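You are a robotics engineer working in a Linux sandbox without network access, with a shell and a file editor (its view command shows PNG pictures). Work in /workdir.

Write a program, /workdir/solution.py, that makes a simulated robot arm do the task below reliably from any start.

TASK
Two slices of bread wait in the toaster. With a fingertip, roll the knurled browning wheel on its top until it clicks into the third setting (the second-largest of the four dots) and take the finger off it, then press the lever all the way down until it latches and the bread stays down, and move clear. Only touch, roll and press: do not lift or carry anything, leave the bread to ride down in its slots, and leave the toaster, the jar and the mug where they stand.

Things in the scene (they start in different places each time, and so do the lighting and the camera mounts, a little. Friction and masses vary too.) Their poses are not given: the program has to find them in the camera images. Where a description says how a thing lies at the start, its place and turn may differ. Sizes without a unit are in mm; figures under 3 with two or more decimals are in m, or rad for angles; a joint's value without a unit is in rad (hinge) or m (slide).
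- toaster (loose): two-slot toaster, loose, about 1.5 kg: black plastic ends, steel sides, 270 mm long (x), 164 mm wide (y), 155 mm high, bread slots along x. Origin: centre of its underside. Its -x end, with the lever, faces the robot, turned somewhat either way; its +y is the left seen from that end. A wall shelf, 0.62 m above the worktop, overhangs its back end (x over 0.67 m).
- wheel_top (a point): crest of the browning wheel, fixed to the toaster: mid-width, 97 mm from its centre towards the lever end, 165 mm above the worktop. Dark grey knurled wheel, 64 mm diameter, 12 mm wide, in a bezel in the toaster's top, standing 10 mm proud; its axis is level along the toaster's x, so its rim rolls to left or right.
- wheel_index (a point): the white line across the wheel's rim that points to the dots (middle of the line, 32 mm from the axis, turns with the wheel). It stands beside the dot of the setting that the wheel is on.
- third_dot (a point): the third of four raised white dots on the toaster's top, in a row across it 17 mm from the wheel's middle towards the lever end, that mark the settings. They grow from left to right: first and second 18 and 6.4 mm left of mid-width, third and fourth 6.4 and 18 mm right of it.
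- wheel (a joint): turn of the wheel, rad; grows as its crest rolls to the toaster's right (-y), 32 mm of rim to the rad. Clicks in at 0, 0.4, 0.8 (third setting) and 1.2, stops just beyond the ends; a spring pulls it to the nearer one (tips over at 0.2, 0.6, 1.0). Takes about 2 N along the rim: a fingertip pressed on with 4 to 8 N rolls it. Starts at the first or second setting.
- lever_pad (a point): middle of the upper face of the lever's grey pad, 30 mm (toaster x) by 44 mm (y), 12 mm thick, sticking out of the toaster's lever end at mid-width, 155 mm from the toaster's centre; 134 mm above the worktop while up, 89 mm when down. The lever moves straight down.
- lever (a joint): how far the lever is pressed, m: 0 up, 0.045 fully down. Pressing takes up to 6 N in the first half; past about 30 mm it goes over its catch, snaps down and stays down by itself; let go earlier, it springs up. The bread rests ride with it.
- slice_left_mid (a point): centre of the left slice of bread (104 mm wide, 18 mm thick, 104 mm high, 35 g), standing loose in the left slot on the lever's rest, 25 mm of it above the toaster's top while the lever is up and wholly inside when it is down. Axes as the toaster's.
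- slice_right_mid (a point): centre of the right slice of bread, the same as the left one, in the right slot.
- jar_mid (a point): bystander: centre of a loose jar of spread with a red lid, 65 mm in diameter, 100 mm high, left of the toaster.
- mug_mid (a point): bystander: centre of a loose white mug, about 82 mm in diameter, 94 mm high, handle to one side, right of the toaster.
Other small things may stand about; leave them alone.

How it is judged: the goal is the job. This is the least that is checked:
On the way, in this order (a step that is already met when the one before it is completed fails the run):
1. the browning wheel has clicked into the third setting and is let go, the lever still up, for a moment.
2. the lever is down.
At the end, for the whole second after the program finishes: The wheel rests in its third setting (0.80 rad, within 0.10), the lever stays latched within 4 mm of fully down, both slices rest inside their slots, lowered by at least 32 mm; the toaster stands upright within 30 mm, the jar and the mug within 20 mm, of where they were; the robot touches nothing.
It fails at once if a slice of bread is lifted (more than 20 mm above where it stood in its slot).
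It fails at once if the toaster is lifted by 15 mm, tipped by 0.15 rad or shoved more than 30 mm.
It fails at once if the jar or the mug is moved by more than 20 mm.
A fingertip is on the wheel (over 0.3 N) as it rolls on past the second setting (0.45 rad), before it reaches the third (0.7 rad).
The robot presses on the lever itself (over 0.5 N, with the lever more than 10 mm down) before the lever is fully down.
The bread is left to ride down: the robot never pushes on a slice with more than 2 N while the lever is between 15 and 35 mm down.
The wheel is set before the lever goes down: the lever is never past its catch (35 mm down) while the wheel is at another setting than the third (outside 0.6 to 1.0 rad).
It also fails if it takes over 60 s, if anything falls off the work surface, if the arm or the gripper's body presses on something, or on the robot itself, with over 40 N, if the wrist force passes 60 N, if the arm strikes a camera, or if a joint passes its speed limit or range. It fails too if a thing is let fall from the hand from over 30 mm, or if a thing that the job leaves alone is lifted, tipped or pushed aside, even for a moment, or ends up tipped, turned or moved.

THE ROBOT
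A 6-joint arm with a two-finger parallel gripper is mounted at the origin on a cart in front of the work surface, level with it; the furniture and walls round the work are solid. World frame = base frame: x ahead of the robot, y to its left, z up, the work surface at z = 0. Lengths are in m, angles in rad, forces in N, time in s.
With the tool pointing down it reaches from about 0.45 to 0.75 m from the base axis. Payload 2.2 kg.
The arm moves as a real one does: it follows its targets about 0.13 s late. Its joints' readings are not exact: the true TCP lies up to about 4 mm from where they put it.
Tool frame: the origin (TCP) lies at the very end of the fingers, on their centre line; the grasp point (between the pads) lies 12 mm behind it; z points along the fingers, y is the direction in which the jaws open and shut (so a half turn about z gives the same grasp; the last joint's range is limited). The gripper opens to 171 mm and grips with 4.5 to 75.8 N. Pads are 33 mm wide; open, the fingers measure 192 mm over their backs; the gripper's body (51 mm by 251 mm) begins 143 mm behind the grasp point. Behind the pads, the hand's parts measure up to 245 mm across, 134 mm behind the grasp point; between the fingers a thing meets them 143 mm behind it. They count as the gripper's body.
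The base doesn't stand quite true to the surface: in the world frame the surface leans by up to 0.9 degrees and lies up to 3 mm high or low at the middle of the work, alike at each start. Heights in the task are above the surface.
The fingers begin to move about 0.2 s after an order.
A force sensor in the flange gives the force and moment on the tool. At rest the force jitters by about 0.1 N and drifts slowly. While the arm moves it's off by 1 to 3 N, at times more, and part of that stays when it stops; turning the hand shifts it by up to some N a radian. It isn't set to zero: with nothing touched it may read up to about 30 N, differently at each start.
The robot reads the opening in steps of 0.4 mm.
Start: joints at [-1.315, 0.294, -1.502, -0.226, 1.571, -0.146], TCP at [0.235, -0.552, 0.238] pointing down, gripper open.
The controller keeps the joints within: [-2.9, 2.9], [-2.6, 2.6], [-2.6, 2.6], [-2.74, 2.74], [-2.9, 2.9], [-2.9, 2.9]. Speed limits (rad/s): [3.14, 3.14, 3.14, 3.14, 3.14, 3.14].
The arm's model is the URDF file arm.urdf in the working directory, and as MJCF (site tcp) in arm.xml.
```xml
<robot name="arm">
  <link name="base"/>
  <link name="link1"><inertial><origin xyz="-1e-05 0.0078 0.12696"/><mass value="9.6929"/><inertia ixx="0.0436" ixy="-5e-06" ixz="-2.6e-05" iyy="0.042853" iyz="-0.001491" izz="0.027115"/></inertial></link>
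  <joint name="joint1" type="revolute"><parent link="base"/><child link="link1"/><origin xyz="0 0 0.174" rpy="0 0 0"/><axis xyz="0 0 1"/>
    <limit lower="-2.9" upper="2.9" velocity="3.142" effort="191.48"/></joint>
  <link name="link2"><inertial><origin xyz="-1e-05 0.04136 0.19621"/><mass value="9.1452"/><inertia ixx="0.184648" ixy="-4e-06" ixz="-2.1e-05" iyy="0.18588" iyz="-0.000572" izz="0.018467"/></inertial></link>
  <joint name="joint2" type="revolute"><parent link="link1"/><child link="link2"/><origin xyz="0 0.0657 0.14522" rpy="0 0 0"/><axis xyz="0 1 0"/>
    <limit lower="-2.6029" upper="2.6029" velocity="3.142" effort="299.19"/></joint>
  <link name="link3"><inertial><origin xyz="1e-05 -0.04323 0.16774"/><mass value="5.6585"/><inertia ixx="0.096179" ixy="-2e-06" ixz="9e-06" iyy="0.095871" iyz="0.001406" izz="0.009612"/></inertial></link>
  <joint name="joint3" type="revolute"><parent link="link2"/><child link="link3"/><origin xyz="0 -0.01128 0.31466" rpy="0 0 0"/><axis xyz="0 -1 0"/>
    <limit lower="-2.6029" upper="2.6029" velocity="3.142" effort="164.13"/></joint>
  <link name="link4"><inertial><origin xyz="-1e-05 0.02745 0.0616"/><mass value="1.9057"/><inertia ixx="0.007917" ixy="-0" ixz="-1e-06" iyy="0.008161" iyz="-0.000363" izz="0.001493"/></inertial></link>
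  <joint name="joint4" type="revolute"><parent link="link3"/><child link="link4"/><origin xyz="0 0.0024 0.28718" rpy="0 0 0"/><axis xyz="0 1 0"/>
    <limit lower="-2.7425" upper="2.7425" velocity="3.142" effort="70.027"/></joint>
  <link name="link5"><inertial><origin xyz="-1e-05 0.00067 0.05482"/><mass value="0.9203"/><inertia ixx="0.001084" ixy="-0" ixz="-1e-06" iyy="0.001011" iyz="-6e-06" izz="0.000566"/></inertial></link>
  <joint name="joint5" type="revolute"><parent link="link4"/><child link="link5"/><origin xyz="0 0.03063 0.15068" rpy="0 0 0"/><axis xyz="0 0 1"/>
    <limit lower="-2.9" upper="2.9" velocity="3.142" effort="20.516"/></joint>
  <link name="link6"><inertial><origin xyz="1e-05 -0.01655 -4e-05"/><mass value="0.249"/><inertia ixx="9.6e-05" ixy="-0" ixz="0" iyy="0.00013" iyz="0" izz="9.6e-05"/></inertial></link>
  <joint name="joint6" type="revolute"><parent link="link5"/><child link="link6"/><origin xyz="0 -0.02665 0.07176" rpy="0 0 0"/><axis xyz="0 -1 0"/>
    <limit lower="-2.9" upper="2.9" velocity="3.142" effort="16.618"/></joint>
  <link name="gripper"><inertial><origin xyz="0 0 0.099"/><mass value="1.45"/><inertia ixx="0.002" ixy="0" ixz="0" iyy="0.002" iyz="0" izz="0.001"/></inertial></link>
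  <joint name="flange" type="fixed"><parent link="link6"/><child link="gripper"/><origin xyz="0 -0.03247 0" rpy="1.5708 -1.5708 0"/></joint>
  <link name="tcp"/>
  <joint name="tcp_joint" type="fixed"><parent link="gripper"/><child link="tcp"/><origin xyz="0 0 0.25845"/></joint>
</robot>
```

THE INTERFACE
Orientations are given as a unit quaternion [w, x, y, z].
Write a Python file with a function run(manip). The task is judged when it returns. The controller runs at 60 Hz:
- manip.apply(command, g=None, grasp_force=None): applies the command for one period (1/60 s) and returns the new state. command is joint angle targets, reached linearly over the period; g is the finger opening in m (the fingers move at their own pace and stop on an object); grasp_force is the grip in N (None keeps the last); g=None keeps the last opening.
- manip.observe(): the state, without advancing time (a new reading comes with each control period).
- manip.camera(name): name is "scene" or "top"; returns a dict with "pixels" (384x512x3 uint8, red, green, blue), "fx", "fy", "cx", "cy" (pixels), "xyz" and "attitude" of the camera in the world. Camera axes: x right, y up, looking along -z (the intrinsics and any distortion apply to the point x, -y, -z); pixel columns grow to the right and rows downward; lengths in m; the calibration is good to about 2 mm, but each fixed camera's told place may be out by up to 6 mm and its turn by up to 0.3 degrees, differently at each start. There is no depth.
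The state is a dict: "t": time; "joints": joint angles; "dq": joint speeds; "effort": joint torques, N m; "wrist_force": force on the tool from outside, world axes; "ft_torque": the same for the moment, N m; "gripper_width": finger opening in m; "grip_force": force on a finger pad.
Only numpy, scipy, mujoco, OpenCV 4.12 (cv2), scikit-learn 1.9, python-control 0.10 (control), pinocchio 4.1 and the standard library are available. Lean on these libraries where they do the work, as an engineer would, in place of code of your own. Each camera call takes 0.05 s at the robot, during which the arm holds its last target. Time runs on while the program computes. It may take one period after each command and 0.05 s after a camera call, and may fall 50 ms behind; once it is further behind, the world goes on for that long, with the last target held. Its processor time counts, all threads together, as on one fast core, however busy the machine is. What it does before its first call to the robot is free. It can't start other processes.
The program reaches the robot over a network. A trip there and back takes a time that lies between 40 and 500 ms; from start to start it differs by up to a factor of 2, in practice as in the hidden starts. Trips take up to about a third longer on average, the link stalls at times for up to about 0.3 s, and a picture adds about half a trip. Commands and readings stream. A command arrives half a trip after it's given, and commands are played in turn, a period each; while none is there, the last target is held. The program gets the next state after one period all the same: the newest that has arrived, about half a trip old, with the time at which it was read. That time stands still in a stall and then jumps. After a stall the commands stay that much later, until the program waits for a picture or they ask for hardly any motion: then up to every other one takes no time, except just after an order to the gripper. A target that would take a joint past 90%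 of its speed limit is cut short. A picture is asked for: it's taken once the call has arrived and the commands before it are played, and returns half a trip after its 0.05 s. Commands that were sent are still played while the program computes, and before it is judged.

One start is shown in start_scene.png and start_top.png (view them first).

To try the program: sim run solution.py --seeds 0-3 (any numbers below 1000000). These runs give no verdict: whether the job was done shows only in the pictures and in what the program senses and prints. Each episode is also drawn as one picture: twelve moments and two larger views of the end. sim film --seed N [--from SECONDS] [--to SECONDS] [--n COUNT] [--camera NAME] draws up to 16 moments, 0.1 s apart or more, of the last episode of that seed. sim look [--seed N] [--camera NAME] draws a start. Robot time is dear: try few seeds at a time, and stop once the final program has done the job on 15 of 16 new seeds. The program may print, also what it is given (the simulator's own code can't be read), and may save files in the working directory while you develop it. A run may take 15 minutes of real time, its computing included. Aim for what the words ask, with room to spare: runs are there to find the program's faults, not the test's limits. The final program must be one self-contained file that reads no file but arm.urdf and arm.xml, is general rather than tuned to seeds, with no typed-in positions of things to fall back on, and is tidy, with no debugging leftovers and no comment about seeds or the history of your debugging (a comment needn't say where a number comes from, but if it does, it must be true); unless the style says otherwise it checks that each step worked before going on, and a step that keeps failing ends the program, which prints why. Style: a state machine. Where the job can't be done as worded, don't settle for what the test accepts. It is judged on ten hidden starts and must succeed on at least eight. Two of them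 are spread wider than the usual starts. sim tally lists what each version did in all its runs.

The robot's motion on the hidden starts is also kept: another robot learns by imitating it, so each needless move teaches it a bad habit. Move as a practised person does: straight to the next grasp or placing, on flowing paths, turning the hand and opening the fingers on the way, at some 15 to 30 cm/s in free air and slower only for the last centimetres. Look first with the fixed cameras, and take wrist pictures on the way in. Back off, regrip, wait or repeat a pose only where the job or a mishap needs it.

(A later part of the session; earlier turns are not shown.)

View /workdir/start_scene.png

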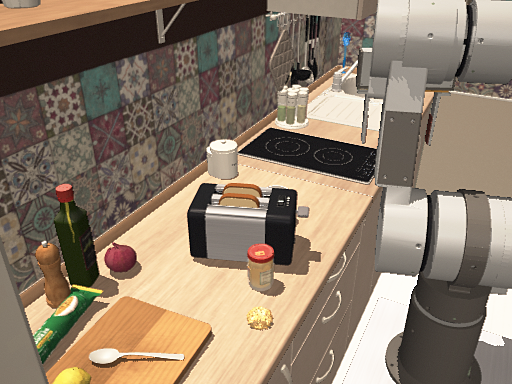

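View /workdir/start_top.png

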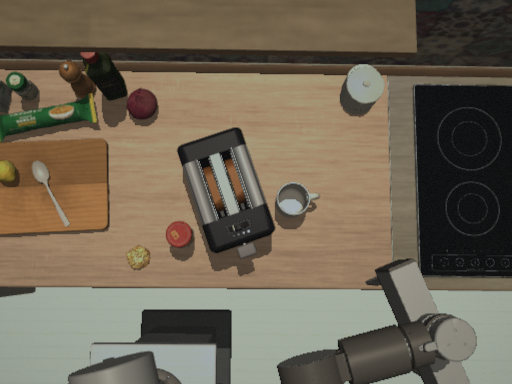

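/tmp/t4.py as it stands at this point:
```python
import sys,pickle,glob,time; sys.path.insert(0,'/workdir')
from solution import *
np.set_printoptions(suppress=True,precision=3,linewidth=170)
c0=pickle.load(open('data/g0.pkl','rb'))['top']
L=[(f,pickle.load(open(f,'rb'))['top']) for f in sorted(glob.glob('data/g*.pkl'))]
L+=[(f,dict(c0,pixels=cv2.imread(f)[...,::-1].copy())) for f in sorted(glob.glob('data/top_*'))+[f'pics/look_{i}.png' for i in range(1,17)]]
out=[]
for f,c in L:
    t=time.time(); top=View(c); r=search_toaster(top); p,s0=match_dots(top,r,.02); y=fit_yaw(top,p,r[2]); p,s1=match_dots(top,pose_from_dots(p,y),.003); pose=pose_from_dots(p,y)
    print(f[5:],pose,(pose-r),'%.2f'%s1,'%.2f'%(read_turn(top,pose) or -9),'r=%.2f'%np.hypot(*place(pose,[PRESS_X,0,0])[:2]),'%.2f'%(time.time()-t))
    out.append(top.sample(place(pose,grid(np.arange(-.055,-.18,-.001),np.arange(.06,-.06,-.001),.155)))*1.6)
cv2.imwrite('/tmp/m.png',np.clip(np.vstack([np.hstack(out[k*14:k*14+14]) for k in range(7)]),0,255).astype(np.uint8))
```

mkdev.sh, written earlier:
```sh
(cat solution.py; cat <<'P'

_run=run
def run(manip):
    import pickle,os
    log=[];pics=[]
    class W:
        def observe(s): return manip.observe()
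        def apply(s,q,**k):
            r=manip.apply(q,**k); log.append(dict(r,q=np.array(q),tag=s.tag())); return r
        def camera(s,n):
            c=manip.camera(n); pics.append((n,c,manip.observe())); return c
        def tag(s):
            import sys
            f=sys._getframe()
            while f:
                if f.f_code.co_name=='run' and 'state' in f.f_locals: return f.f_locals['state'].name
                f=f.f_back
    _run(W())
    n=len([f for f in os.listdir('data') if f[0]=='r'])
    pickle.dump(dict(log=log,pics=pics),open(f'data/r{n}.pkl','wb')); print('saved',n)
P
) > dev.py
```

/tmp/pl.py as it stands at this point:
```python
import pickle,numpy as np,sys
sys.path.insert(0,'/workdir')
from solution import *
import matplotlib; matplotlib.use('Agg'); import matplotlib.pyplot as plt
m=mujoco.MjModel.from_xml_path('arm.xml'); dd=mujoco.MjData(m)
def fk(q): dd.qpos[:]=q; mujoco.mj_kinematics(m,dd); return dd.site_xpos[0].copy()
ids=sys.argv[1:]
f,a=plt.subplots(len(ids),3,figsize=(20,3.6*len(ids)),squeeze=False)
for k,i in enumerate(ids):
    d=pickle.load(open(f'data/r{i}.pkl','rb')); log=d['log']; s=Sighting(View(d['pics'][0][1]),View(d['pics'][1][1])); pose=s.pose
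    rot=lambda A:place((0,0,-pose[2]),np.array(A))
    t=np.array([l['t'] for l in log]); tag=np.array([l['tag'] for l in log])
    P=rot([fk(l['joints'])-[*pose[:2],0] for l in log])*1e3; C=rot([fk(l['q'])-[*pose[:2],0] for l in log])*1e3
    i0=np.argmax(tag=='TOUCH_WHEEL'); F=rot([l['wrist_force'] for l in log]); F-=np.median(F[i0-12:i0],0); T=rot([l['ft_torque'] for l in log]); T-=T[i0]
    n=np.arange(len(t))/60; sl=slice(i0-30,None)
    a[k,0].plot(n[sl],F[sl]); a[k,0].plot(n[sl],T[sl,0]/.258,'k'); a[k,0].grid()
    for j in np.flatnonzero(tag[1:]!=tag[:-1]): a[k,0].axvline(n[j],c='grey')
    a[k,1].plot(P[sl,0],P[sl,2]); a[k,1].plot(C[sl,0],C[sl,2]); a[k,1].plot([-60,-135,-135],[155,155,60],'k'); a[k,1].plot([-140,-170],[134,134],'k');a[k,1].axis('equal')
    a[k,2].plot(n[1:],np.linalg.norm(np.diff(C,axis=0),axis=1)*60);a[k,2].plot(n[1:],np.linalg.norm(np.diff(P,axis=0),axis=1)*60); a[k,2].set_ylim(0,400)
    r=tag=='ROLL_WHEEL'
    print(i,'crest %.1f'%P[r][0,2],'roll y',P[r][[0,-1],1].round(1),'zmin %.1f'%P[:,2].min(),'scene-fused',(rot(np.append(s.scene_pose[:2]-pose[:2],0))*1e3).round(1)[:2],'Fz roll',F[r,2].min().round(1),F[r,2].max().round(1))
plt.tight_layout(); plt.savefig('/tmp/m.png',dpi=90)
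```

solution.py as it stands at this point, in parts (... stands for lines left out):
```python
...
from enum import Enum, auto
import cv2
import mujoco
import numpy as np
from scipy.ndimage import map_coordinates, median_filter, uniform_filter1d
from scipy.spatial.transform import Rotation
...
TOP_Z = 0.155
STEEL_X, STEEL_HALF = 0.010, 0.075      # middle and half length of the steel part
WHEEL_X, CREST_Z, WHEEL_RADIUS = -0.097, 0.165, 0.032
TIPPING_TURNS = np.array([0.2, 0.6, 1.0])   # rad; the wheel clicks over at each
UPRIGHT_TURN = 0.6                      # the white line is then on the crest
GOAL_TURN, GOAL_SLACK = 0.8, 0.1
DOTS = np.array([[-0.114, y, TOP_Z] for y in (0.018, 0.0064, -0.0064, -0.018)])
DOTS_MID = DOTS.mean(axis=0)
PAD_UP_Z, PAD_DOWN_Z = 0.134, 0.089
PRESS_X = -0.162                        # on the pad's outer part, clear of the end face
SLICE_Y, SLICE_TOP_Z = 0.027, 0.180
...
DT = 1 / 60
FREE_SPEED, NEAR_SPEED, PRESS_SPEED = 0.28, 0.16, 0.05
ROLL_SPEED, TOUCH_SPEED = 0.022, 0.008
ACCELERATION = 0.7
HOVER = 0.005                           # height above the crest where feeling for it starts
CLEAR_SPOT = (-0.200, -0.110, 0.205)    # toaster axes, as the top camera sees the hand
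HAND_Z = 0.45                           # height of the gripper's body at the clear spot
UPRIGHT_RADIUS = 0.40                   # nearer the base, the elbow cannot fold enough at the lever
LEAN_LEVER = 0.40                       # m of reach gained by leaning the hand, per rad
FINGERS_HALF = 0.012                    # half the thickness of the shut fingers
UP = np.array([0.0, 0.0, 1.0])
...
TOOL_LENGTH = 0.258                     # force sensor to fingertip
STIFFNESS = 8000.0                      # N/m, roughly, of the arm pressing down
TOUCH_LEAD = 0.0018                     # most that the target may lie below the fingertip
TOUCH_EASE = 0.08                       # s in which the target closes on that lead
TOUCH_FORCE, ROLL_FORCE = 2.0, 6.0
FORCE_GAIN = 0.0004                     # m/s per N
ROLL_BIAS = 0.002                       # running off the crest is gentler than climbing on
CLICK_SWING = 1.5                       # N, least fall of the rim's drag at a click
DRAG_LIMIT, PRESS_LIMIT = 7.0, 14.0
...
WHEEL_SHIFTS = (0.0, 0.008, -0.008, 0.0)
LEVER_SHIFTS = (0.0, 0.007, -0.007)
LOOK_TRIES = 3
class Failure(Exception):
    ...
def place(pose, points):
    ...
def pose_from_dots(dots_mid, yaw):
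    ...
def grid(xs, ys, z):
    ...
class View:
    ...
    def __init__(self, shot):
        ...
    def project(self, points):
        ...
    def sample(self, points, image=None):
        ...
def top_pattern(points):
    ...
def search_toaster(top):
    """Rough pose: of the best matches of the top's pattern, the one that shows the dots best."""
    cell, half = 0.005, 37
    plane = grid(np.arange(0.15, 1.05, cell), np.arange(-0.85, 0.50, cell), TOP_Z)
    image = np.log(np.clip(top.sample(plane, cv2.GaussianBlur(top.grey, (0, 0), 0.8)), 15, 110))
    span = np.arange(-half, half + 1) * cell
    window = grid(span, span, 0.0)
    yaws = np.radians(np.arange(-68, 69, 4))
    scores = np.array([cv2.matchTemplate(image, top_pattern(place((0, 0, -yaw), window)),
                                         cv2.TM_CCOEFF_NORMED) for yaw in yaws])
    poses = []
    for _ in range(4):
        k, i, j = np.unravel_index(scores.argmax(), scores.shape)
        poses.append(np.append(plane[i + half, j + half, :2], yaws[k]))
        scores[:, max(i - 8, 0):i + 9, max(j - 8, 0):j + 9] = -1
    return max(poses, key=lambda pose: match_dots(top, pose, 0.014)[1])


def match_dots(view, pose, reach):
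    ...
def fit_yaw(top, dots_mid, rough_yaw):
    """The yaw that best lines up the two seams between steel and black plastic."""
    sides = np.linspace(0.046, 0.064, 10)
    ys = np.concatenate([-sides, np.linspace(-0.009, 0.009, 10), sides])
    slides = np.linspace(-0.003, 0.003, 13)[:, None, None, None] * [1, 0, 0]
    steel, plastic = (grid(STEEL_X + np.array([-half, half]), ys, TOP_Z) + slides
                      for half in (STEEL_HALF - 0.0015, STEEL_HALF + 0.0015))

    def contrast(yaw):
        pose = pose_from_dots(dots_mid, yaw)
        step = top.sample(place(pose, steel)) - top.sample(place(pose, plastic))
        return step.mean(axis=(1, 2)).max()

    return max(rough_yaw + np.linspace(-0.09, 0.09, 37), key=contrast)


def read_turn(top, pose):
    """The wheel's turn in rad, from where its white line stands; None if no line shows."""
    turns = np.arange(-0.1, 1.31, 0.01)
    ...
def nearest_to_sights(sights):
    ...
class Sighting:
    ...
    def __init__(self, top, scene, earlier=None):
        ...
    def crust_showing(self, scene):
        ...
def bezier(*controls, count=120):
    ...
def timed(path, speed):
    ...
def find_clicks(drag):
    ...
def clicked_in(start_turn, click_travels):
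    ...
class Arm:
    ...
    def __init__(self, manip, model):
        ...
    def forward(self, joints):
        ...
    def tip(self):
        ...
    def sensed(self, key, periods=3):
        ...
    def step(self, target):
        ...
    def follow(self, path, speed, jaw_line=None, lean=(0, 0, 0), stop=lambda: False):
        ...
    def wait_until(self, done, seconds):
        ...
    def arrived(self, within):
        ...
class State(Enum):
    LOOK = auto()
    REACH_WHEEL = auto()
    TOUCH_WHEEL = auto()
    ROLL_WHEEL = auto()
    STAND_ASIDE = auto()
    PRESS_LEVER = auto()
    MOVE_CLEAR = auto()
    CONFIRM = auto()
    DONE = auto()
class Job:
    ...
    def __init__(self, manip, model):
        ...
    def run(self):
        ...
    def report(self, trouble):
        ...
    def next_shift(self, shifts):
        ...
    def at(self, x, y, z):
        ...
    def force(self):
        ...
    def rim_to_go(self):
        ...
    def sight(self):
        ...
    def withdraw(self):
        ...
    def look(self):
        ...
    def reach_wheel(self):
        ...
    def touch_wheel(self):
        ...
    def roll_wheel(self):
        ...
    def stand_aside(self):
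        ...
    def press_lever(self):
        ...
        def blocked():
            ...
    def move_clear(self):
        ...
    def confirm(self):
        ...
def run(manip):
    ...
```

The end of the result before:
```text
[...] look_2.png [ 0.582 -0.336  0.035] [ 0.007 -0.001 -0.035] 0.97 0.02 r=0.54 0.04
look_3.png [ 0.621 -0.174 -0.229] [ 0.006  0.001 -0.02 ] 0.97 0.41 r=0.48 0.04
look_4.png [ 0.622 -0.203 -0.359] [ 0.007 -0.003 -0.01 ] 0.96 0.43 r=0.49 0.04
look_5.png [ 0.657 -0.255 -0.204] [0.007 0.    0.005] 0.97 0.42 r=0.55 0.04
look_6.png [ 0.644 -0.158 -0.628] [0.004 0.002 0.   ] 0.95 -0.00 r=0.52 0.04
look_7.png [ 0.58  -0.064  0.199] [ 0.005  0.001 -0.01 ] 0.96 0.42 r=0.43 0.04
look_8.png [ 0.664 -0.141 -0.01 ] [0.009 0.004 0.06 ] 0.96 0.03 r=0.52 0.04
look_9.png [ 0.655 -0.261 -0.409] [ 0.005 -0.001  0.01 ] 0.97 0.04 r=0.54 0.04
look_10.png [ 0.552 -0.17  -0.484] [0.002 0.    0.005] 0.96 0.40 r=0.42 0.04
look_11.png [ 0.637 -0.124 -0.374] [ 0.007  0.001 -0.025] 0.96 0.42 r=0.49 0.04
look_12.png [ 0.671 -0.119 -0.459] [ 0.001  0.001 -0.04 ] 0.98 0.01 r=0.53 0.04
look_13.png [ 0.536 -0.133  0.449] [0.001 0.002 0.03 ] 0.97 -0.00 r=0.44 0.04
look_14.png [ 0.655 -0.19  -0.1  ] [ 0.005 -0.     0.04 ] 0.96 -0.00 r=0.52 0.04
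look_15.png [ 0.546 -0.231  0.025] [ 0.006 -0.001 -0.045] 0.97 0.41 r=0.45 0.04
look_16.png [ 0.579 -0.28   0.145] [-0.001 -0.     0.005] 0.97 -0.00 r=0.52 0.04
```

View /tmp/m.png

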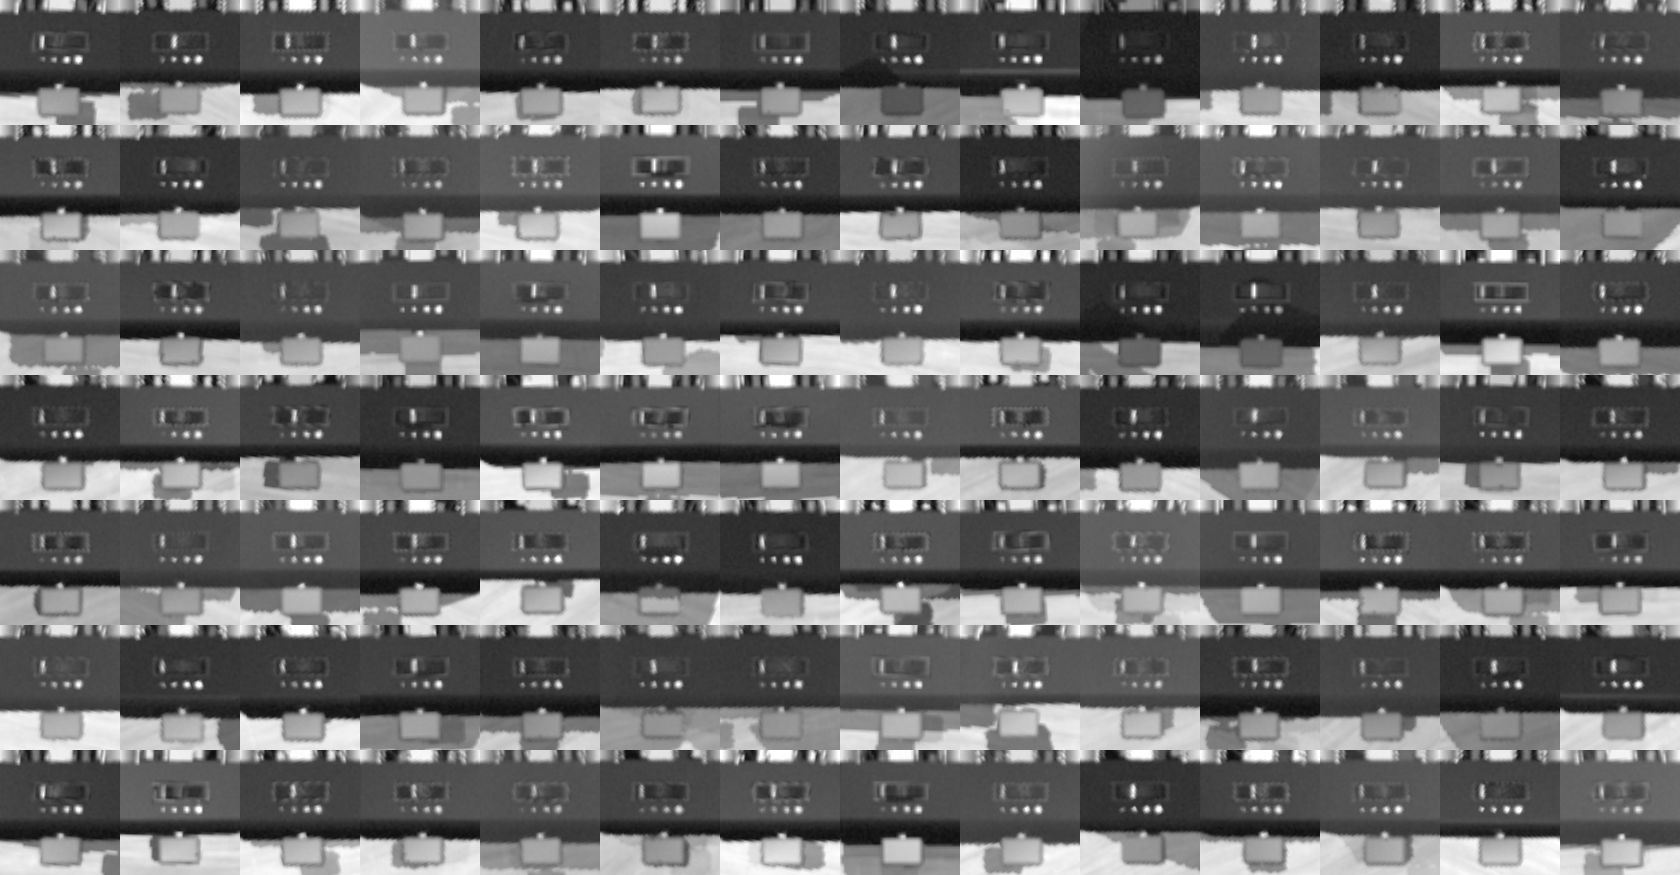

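```bash
cd /workdir; sed -i 's/np.linspace(-0.09, 0.09, 37)/np.linspace(-0.14, 0.14, 57)/; s/match_dots(top, pose, 0.014)\[1\]/match_dots(top, pose, 0.020)[1]/' solution.py; python /tmp/t4.py | awk '{print $(NF-3)}' | sort | head -2; sh mkdev.sh; sim run dev.py --seeds 100,101,205,222,227,277 | grep -v drawn; python /tmp/pl.py 6 7 8 9 10 11; python - <<'E'
import pickle; from solution import *
for i in range(12):
    p=pickle.load(open(f'data/r{i}.pkl','rb'))['pics']; a,b,c,d=[View(x[1]) for x in p[:2]+p[-2:]]
    s=Sighting(a,b); e=Sighting(c,d,s); print(i,match_dots(b,s.top_pose,.03)[1],match_dots(d,s.top_pose,.03)[1],s.crust_showing(b),e.crust_showing(d),np.round((e.top_pose-s.top_pose)*1e3,1))
E
```

View /tmp/m.png

```text
0.92
0.95
seed 100: ran (10.38 s, 0.06 s of it while the program computed)
  peaks (forces smoothed over 0.04 s; joint_speed as a share of its limit): {'wrist_N': 11.54, 'joint_speed': 0.35}
  printed:
    Toaster at (0.608, -0.220), turned -0.62 rad; wheel at 0.42 rad.
    Clicks felt after [7] mm of rim.
    Done: the wheel rests at 0.80 rad and the bread stays down.
    saved 9
seed 101: ran (10.82 s, 0.06 s of it while the program computed)
  peaks (forces smoothed over 0.04 s; joint_speed as a share of its limit): {'wrist_N': 10.02, 'joint_speed': 0.29}
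  printed:
    Toaster at (0.613, -0.108), turned 0.48 rad; wheel at 0.20 rad.
    Clicks felt after [13] mm of rim.
    Done: the wheel rests at 0.79 rad and the bread stays down.
    saved 6
seed 205: ran (11.53 s, 0.06 s of it while the program computed)
  peaks (forces smoothed over 0.04 s; joint_speed as a share of its limit): {'wrist_N': 9.77, 'joint_speed': 0.25}
  printed:
    Toaster at (0.691, -0.128), turned -0.02 rad; wheel at -0.01 rad.
    Clicks felt after [7, 20] mm of rim.
    Done: the wheel rests at 0.79 rad and the bread stays down.
    saved 8
seed 222: ran (9.95 s, 0.06 s of it while the program computed)
  peaks (forces smoothed over 0.04 s; joint_speed as a share of its limit): {'wrist_N': 8.86, 'joint_speed': 0.33}
  printed:
    Toaster at (0.525, -0.103), turned 0.66 rad; wheel at 0.41 rad.
    Clicks felt after [6] mm of rim.
    Done: the wheel rests at 0.81 rad and the bread stays down.
    saved 7
seed 227: ran (9.53 s, 0.05 s of it while the program computed)
  peaks (forces smoothed over 0.04 s; joint_speed as a share of its limit): {'wrist_N': 9.58, 'joint_speed': 0.36}
  printed:
    Toaster at (0.487, -0.274), turned -0.03 rad; wheel at 0.40 rad.
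    Clicks felt after [6] mm of rim.
    Done: the wheel rests at 0.81 rad and the bread stays down.
    saved 11
seed 277: ran (10.5 s, 0.05 s of it while the program computed)
  peaks (forces smoothed over 0.04 s; joint_speed as a share of its limit): {'wrist_N': 11.55, 'joint_speed': 0.41}
  printed:
    Toaster at (0.585, -0.363), turned -0.73 rad; wheel at -0.01 rad.
    Clicks felt after [7, 20] mm of rim.
    Done: the wheel rests at 0.80 rad and the bread stays down.
    saved 10
6 run
6 crest 164.2 roll y [  7.1 -10.3] zmin 88.5 scene-fused [3.2 5. ] Fz roll 2.1 9.8
7 crest 164.5 roll y [ 4.  -7.3] zmin 88.7 scene-fused [2.3 2.9] Fz roll 2.0 8.7
8 crest 163.9 roll y [ 10.8 -13.6] zmin 88.2 scene-fused [0.7 0.5] Fz roll 2.8 8.5
9 crest 164.1 roll y [ 4.2 -6.8] zmin 88.4 scene-fused [1.  1.7] Fz roll 3.6 9.7
10 crest 164.1 roll y [ 11.  -14.4] zmin 88.4 scene-fused [-5.5 -5. ] Fz roll 4.0 10.3
11 crest 164.7 roll y [ 4.1 -7.2] zmin 89.0 scene-fused [2.1 1.8] Fz roll 2.2 9.1
0 0.89652395 0.81320626 [1. 1.] [0. 0.] [ 0.3 -0.5 -5. ]
1 0.92019576 0.91486984 [1. 1.] [0.00459998 0.        ] [0. 0. 0.]
2 0.9245426 0.9300303 [1. 1.] [0. 0.] [0.3 0.5 5. ]
3 0.92019576 0.9141623 [1. 1.] [0.00084489 0.        ] [0. 0. 0.]
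4 0.9193372 0.88872415 [1. 1.] [0. 0.] [-0.1  0.6 10. ]
5 0.9193372 0.9160524 [1. 1.] [0. 0.] [0. 0. 0.]
6 0.89662075 0.8650361 [1. 1.] [0. 0.] [0. 0. 0.]
7 0.90084934 0.9125781 [1. 1.] [0. 0.] [ 0.3 -0.5 -5. ]
8 0.91157925 0.9132152 [1. 1.] [0. 0.] [0. 0. 0.]
9 0.93451554 0.9336292 [1. 1.] [0. 0.] [ 0.1 -0.8 -5. ]
10 0.9400652 0.9389538 [1. 1.] [0. 0.] [0.4 0.4 5. ]
11 0.9110904 0.91782826 [1. 1.] [0. 0.] [-0.  -0.6 -5. ]
```

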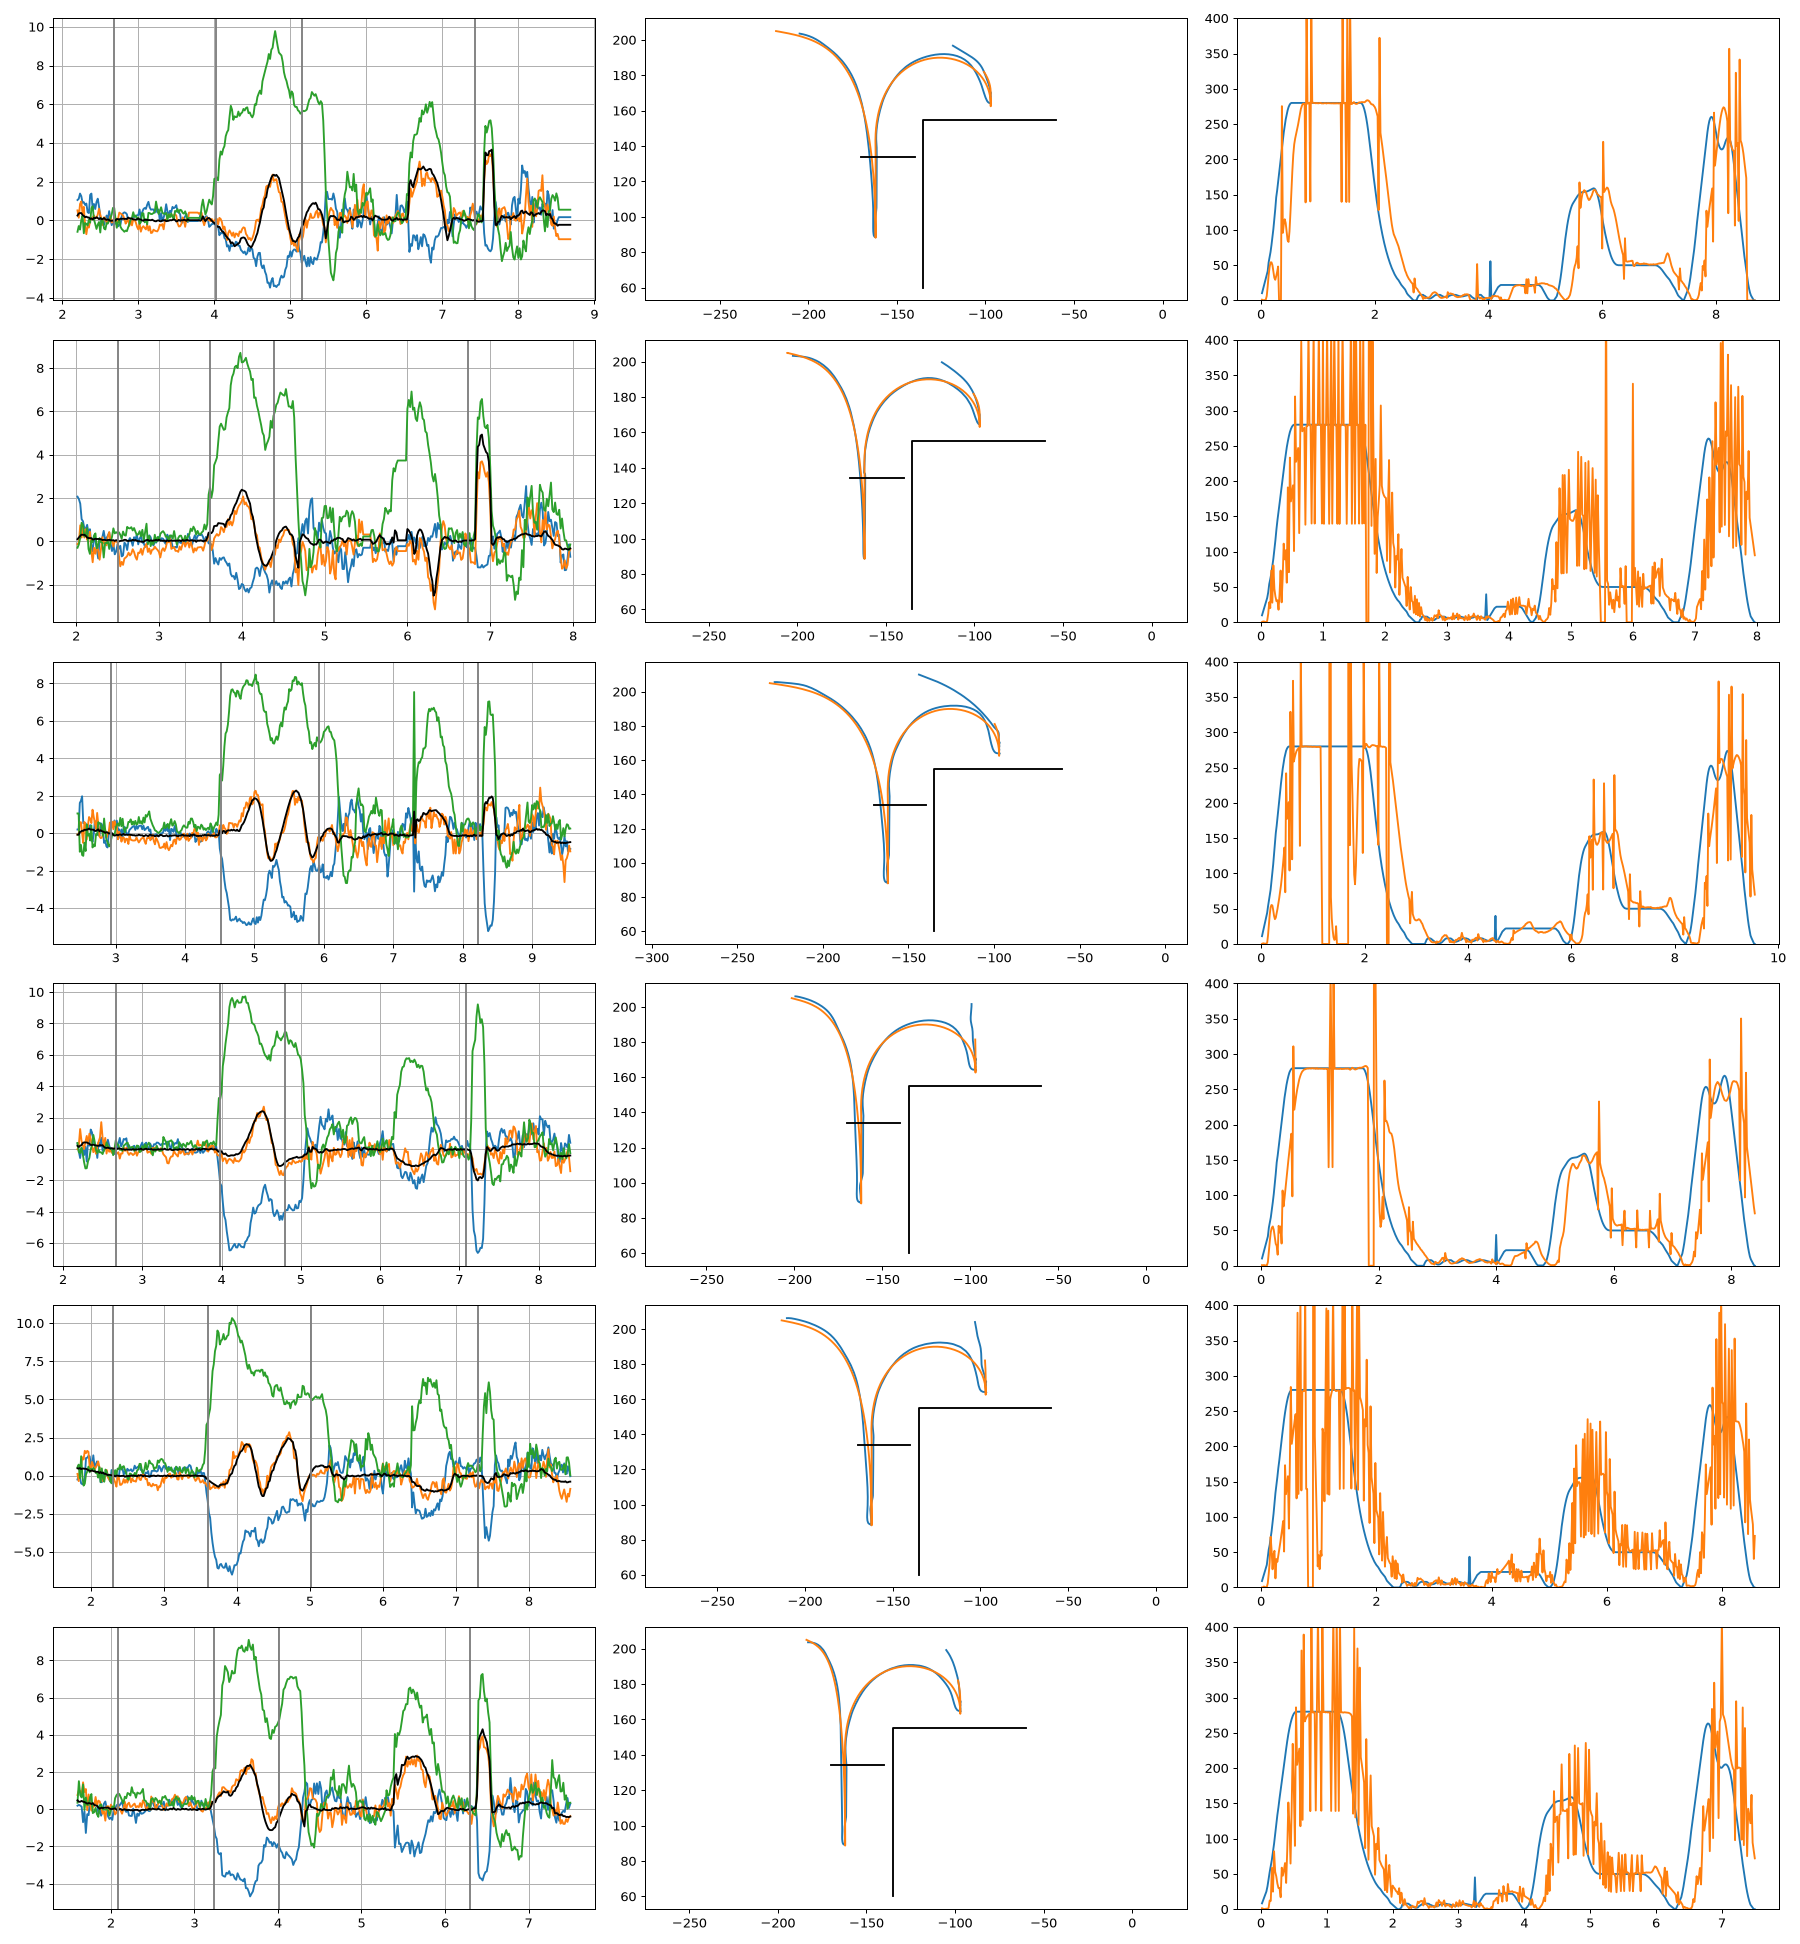

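```bash
cd /workdir; sed -n '1,62p' solution.py; awk 'length>100' solution.py; python -m pyflakes solution.py 2>/dev/null; sim run solution.py --seeds 5000-5007 | grep -v drawn
```

```text
"""Roll a toaster's browning wheel to the third setting, then press its lever down.

The two fixed cameras locate the toaster and read the wheel. The shut fingers,
pointing down with the pads' width along the rim, roll the wheel under force
control and count its clicks, then press the lever. Lengths are in m; "toaster
axes" have their origin at the centre of its underside and the lever at -x.
"""
from enum import Enum, auto

import cv2
import mujoco
import numpy as np
from scipy.ndimage import map_coordinates, median_filter, uniform_filter1d
from scipy.spatial.transform import Rotation

cv2.setNumThreads(1)

# The toaster, in its own axes.
TOP_Z = 0.155
STEEL_X, STEEL_HALF = 0.010, 0.075      # middle and half length of the steel part
WHEEL_X, CREST_Z, WHEEL_RADIUS = -0.097, 0.165, 0.032
TIPPING_TURNS = np.array([0.2, 0.6, 1.0])   # rad; the wheel clicks over at each
UPRIGHT_TURN = 0.6                      # the white line is then on the crest
GOAL_TURN, GOAL_SLACK = 0.8, 0.1
DOTS = np.array([[-0.114, y, TOP_Z] for y in (0.018, 0.0064, -0.0064, -0.018)])
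DOTS_MID = DOTS.mean(axis=0)
PAD_UP_Z, PAD_DOWN_Z = 0.134, 0.089
PRESS_X = -0.162                        # on the pad's outer part, clear of the end face
SLICE_Y, SLICE_TOP_Z = 0.027, 0.180

# Motion.
DT = 1 / 60
FREE_SPEED, NEAR_SPEED, PRESS_SPEED = 0.28, 0.16, 0.05
ROLL_SPEED, TOUCH_SPEED = 0.022, 0.008
ACCELERATION = 0.7
HOVER = 0.005                           # height above the crest where feeling for it starts
CLEAR_SPOT = (-0.200, -0.110, 0.205)    # toaster axes, as the top camera sees the hand
HAND_Z = 0.45                           # height of the gripper's body at the clear spot
UPRIGHT_RADIUS = 0.40                   # nearer the base, the elbow cannot fold enough at the lever
LEAN_LEVER = 0.40                       # m of reach gained by leaning the hand, per rad
FINGERS_HALF = 0.012                    # half the thickness of the shut fingers
UP = np.array([0.0, 0.0, 1.0])

# Contact.
TOOL_LENGTH = 0.258                     # force sensor to fingertip
STIFFNESS = 8000.0                      # N/m, roughly, of the arm pressing down
TOUCH_LEAD = 0.0018                     # most that the target may lie below the fingertip
TOUCH_EASE = 0.08                       # s in which the target closes on that lead
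TOUCH_FORCE, ROLL_FORCE = 2.0, 6.0
FORCE_GAIN = 0.0004                     # m/s per N
ROLL_BIAS = 0.002                       # running off the crest is gentler than climbing on
CLICK_SWING = 1.5                       # N, least fall of the rim's drag at a click
DRAG_LIMIT, PRESS_LIMIT = 7.0, 14.0

# Each further try shifts the fingertip along the toaster's x by these amounts.
WHEEL_SHIFTS = (0.0, 0.008, -0.008, 0.0)
LEVER_SHIFTS = (0.0, 0.007, -0.007)
LOOK_TRIES = 3


class Failure(Exception):
    """A step cannot be completed."""
seed 5000: ran (10.73 s)
  peaks (forces smoothed over 0.04 s; joint_speed as a share of its limit): {'wrist_N': 12.26, 'joint_speed': 0.28}
  printed:
    Toaster at (0.681, -0.210), turned -0.32 rad; wheel at 0.41 rad.
    Clicks felt after [7] mm of rim.
    Done: the wheel rests at 0.80 rad and the bread stays down.
seed 5001: ran (11.15 s)
  peaks (forces smoothed over 0.04 s; joint_speed as a share of its limit): {'wrist_N': 9.34, 'joint_speed': 0.31}
  printed:
    Toaster at (0.579, -0.136), turned 0.39 rad; wheel at 0.01 rad.
    Clicks felt after [7, 19] mm of rim.
    Done: the wheel rests at 0.80 rad and the bread stays down.
seed 5002: ran (11.27 s)
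  peaks (forces smoothed over 0.04 s; joint_speed as a share of its limit): {'wrist_N': 12.98, 'joint_speed': 0.33}
  printed:
    Toaster at (0.581, -0.146), turned -0.45 rad; wheel at -0.00 rad.
    Clicks felt after [7, 20] mm of rim.
    Done: the wheel rests at 0.82 rad and the bread stays down.
seed 5003: ran (9.49 s)
  peaks (forces smoothed over 0.04 s; joint_speed as a share of its limit): {'wrist_N': 10.07, 'joint_speed': 0.29}
  printed:
    Toaster at (0.610, -0.325), turned -0.19 rad; wheel at 0.40 rad.
    Clicks felt after [6] mm of rim.
    Done: the wheel rests at 0.80 rad and the bread stays down.
seed 5004: ran (10.57 s)
  peaks (forces smoothed over 0.04 s; joint_speed as a share of its limit): {'wrist_N': 10.73, 'joint_speed': 0.31}
  printed:
    Toaster at (0.606, -0.137), turned -0.05 rad; wheel at 0.41 rad.
    Clicks felt after [7] mm of rim.
    Done: the wheel rests at 0.82 rad and the bread stays down.
seed 5005: ran (10.75 s)
  peaks (forces smoothed over 0.04 s; joint_speed as a share of its limit): {'wrist_N': 10.19, 'joint_speed': 0.28}
  printed:
    Toaster at (0.637, -0.143), turned 0.18 rad; wheel at 0.41 rad.
    Clicks felt after [7] mm of rim.
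    Done: the wheel rests at 0.81 rad and the bread stays down.
seed 5006: ran (10.58 s)
  peaks (forces smoothed over 0.04 s; joint_speed as a share of its limit): {'wrist_N': 10.75, 'joint_speed': 0.31}
  printed:
    Toaster at (0.589, -0.237), turned -0.10 rad; wheel at -0.01 rad.
    Clicks felt after [7, 19] mm of rim.
    Done: the wheel rests at 0.81 rad and the bread stays down.
seed 5007: ran (9.92 s)
  peaks (forces smoothed over 0.04 s; joint_speed as a share of its limit): {'wrist_N': 8.22, 'joint_speed': 0.26}
  printed:
    Toaster at (0.644, -0.194), turned 0.46 rad; wheel at 0.41 rad.
    Clicks felt after [7] mm of rim.
    Done: the wheel rests at 0.81 rad and the bread stays down.
8 run
```

```bash
cd /workdir; sim run solution.py --seeds 5008-5015 | grep -v drawn; python - <<'E'
import cv2,glob,numpy as np
o=[]
for s in range(5000,5016):
    im=cv2.imread(glob.glob(f'pics/film_*_{s}.png')[0]); o.append(np.hstack([im[750:990,170:430],im[810:1050,740:980]]))
cv2.imwrite('/tmp/m.png',np.vstack([np.hstack(o[k*4:k*4+4]) for k in range(4)]))
E
sim tally solution.py
```

View /tmp/m.png

```text
seed 5008: ran (11.72 s)
  peaks (forces smoothed over 0.04 s; joint_speed as a share of its limit): {'wrist_N': 10.95, 'joint_speed': 0.27}
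  printed:
    Toaster at (0.651, -0.148), turned -0.11 rad; wheel at 0.01 rad.
    Clicks felt after [7, 19] mm of rim.
    Done: the wheel rests at 0.80 rad and the bread stays down.
seed 5009: ran (10.41 s)
  peaks (forces smoothed over 0.04 s; joint_speed as a share of its limit): {'wrist_N': 8.95, 'joint_speed': 0.31}
  printed:
    Toaster at (0.593, -0.096), turned 0.35 rad; wheel at 0.40 rad.
    Clicks felt after [6] mm of rim.
    Done: the wheel rests at 0.79 rad and the bread stays down.
seed 5010: ran (9.51 s)
  peaks (forces smoothed over 0.04 s; joint_speed as a share of its limit): {'wrist_N': 11.64, 'joint_speed': 0.37}
  printed:
    Toaster at (0.536, -0.319), turned -0.42 rad; wheel at 0.41 rad.
    Clicks felt after [7] mm of rim.
    Done: the wheel rests at 0.80 rad and the bread stays down.
seed 5011: ran (10.3 s)
  peaks (forces smoothed over 0.04 s; joint_speed as a share of its limit): {'wrist_N': 10.96, 'joint_speed': 0.29}
  printed:
    Toaster at (0.615, -0.215), turned -0.25 rad; wheel at 0.41 rad.
    Clicks felt after [7] mm of rim.
    Done: the wheel rests at 0.80 rad and the bread stays down.
seed 5012: ran (11.22 s)
  peaks (forces smoothed over 0.04 s; joint_speed as a share of its limit): {'wrist_N': 11.86, 'joint_speed': 0.27}
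  printed:
    Toaster at (0.678, -0.167), turned -0.22 rad; wheel at 0.01 rad.
    Clicks felt after [7, 19] mm of rim.
    Done: the wheel rests at 0.81 rad and the bread stays down.
seed 5013: ran (10.24 s)
  peaks (forces smoothed over 0.04 s; joint_speed as a share of its limit): {'wrist_N': 10.19, 'joint_speed': 0.26}
  printed:
    Toaster at (0.655, -0.217), turned -0.01 rad; wheel at 0.39 rad.
    Clicks felt after [7] mm of rim.
    Done: the wheel rests at 0.85 rad and the bread stays down.
seed 5014: ran (10.15 s)
  peaks (forces smoothed over 0.04 s; joint_speed as a share of its limit): {'wrist_N': 9.89, 'joint_speed': 0.27}
  printed:
    Toaster at (0.646, -0.213), turned 0.03 rad; wheel at 0.42 rad.
    Clicks felt after [7] mm of rim.
    Done: the wheel rests at 0.80 rad and the bread stays down.
seed 5015: ran (10.16 s)
  peaks (forces smoothed over 0.04 s; joint_speed as a share of its limit): {'wrist_N': 10.03, 'joint_speed': 0.27}
  printed:
    Toaster at (0.624, -0.258), turned -0.02 rad; wheel at 0.41 rad.
    Clicks felt after [7] mm of rim.
    Done: the wheel rests at 0.79 rad and the bread stays down.
8 run
version 1, grab.py: 4 runs, on seeds 0-1,100-101; peak wrist force 0 N, highest fall 0 mm, largest shift of a thing to be left alone 0 mm
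version 2, explore.py: 1 runs, on seeds 0; peak wrist force 18 N, highest fall 2 mm, largest shift of a thing to be left alone 2 mm
version 3, dev.py: 3 runs, on seeds 1,7-8; peak wrist force 12 N, highest fall 2 mm, largest shift of a thing to be left alone 0 mm
version 4, fault.py: 1 runs, on seeds 8; peak wrist force 10 N, highest fall 1 mm, largest shift of a thing to be left alone 0 mm
version 5, fault.py: 1 runs, on seeds 0; peak wrist force 16 N, highest fall 2 mm, largest shift of a thing to be left alone 0 mm
version 6, fault.py: 1 runs, on seeds 0; peak wrist force 10 N, highest fall 2 mm, largest shift of a thing to be left alone 0 mm
version 7, solution.py: 8 runs, on seeds 100-107; peak wrist force 14 N, highest fall 2 mm, largest shift of a thing to be left alone 0 mm
version 8, dev.py: 6 runs, on seeds 100-101,205,222,227,277; peak wrist force 12 N, highest fall 2 mm, largest shift of a thing to be left alone 0 mm
version 9, solution.py as it stands: 16 runs, on seeds 5000-5015; peak wrist force 13 N, highest fall 2 mm, largest shift of a thing to be left alone 0 mm
```

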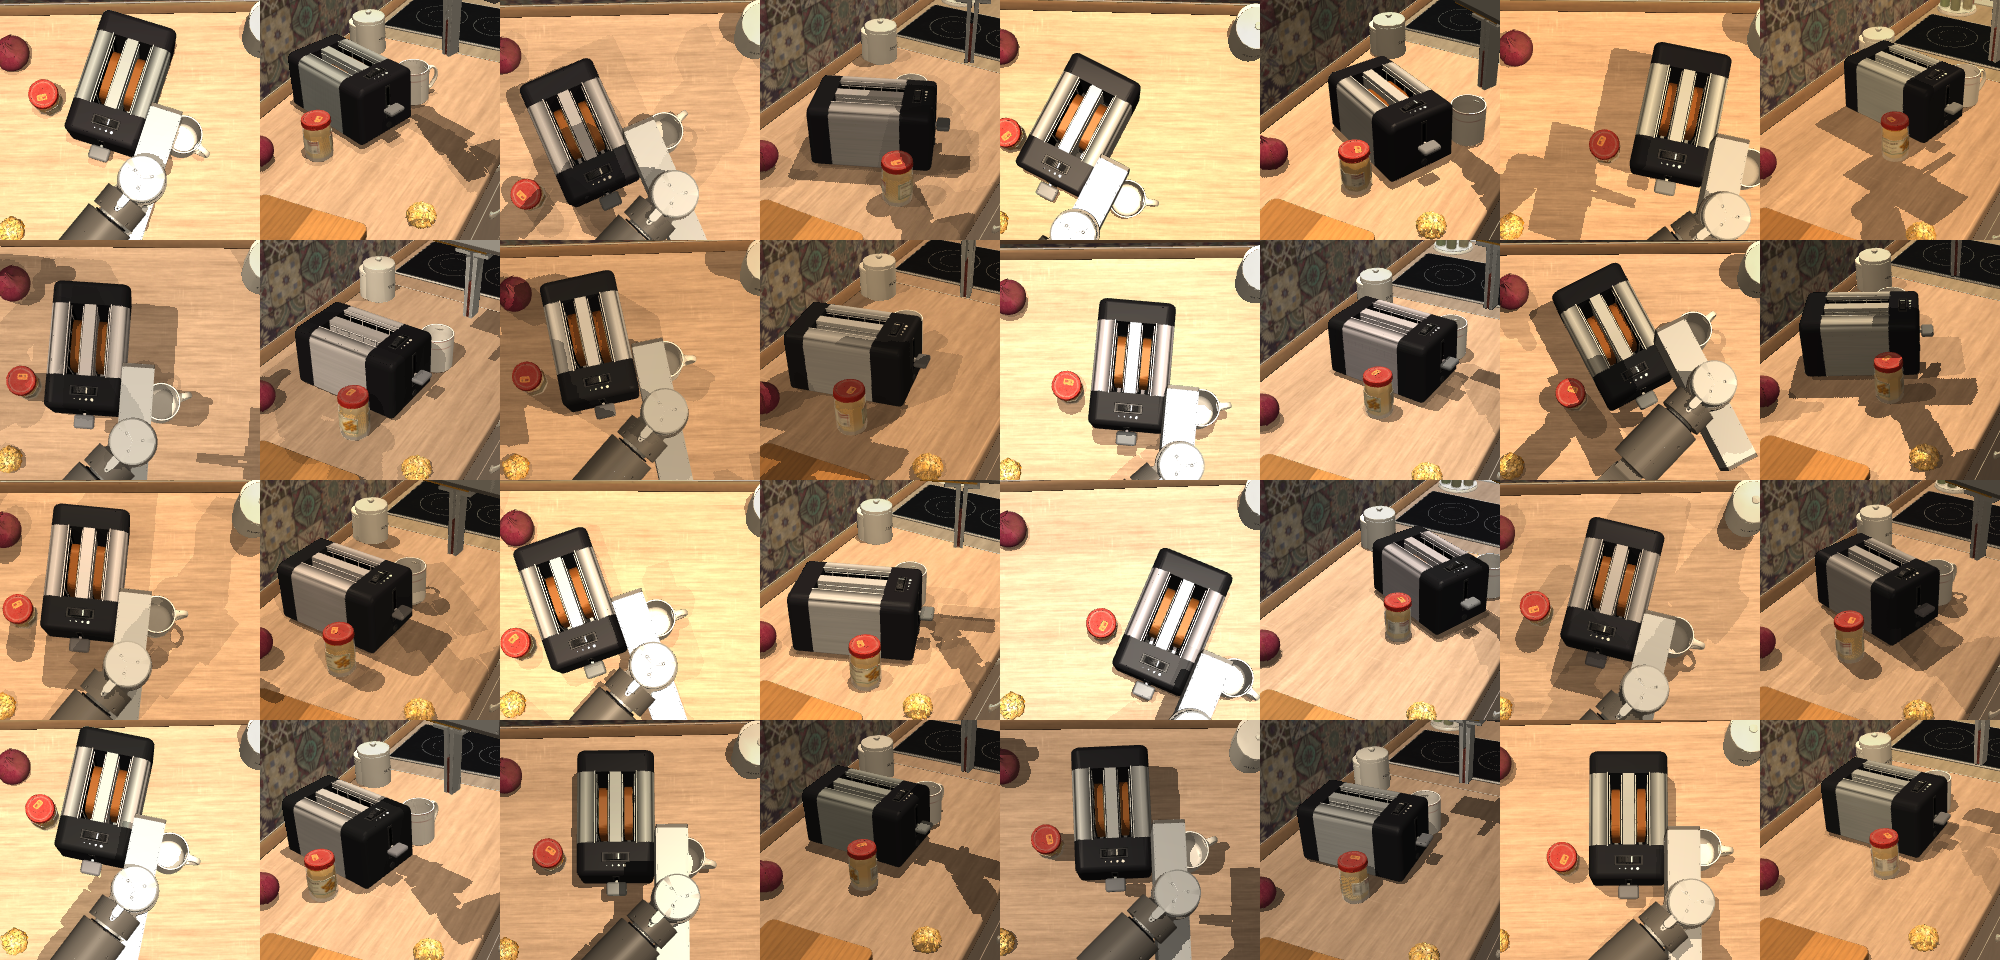

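```bash
cd /workdir; rm -rf dev.py fault.py explore.py grab.py vis.py mkdev.sh data __pycache__; ls
```

```text
arm.urdf
arm.xml
pics
solution.py
start_scene.png
start_top.png
```

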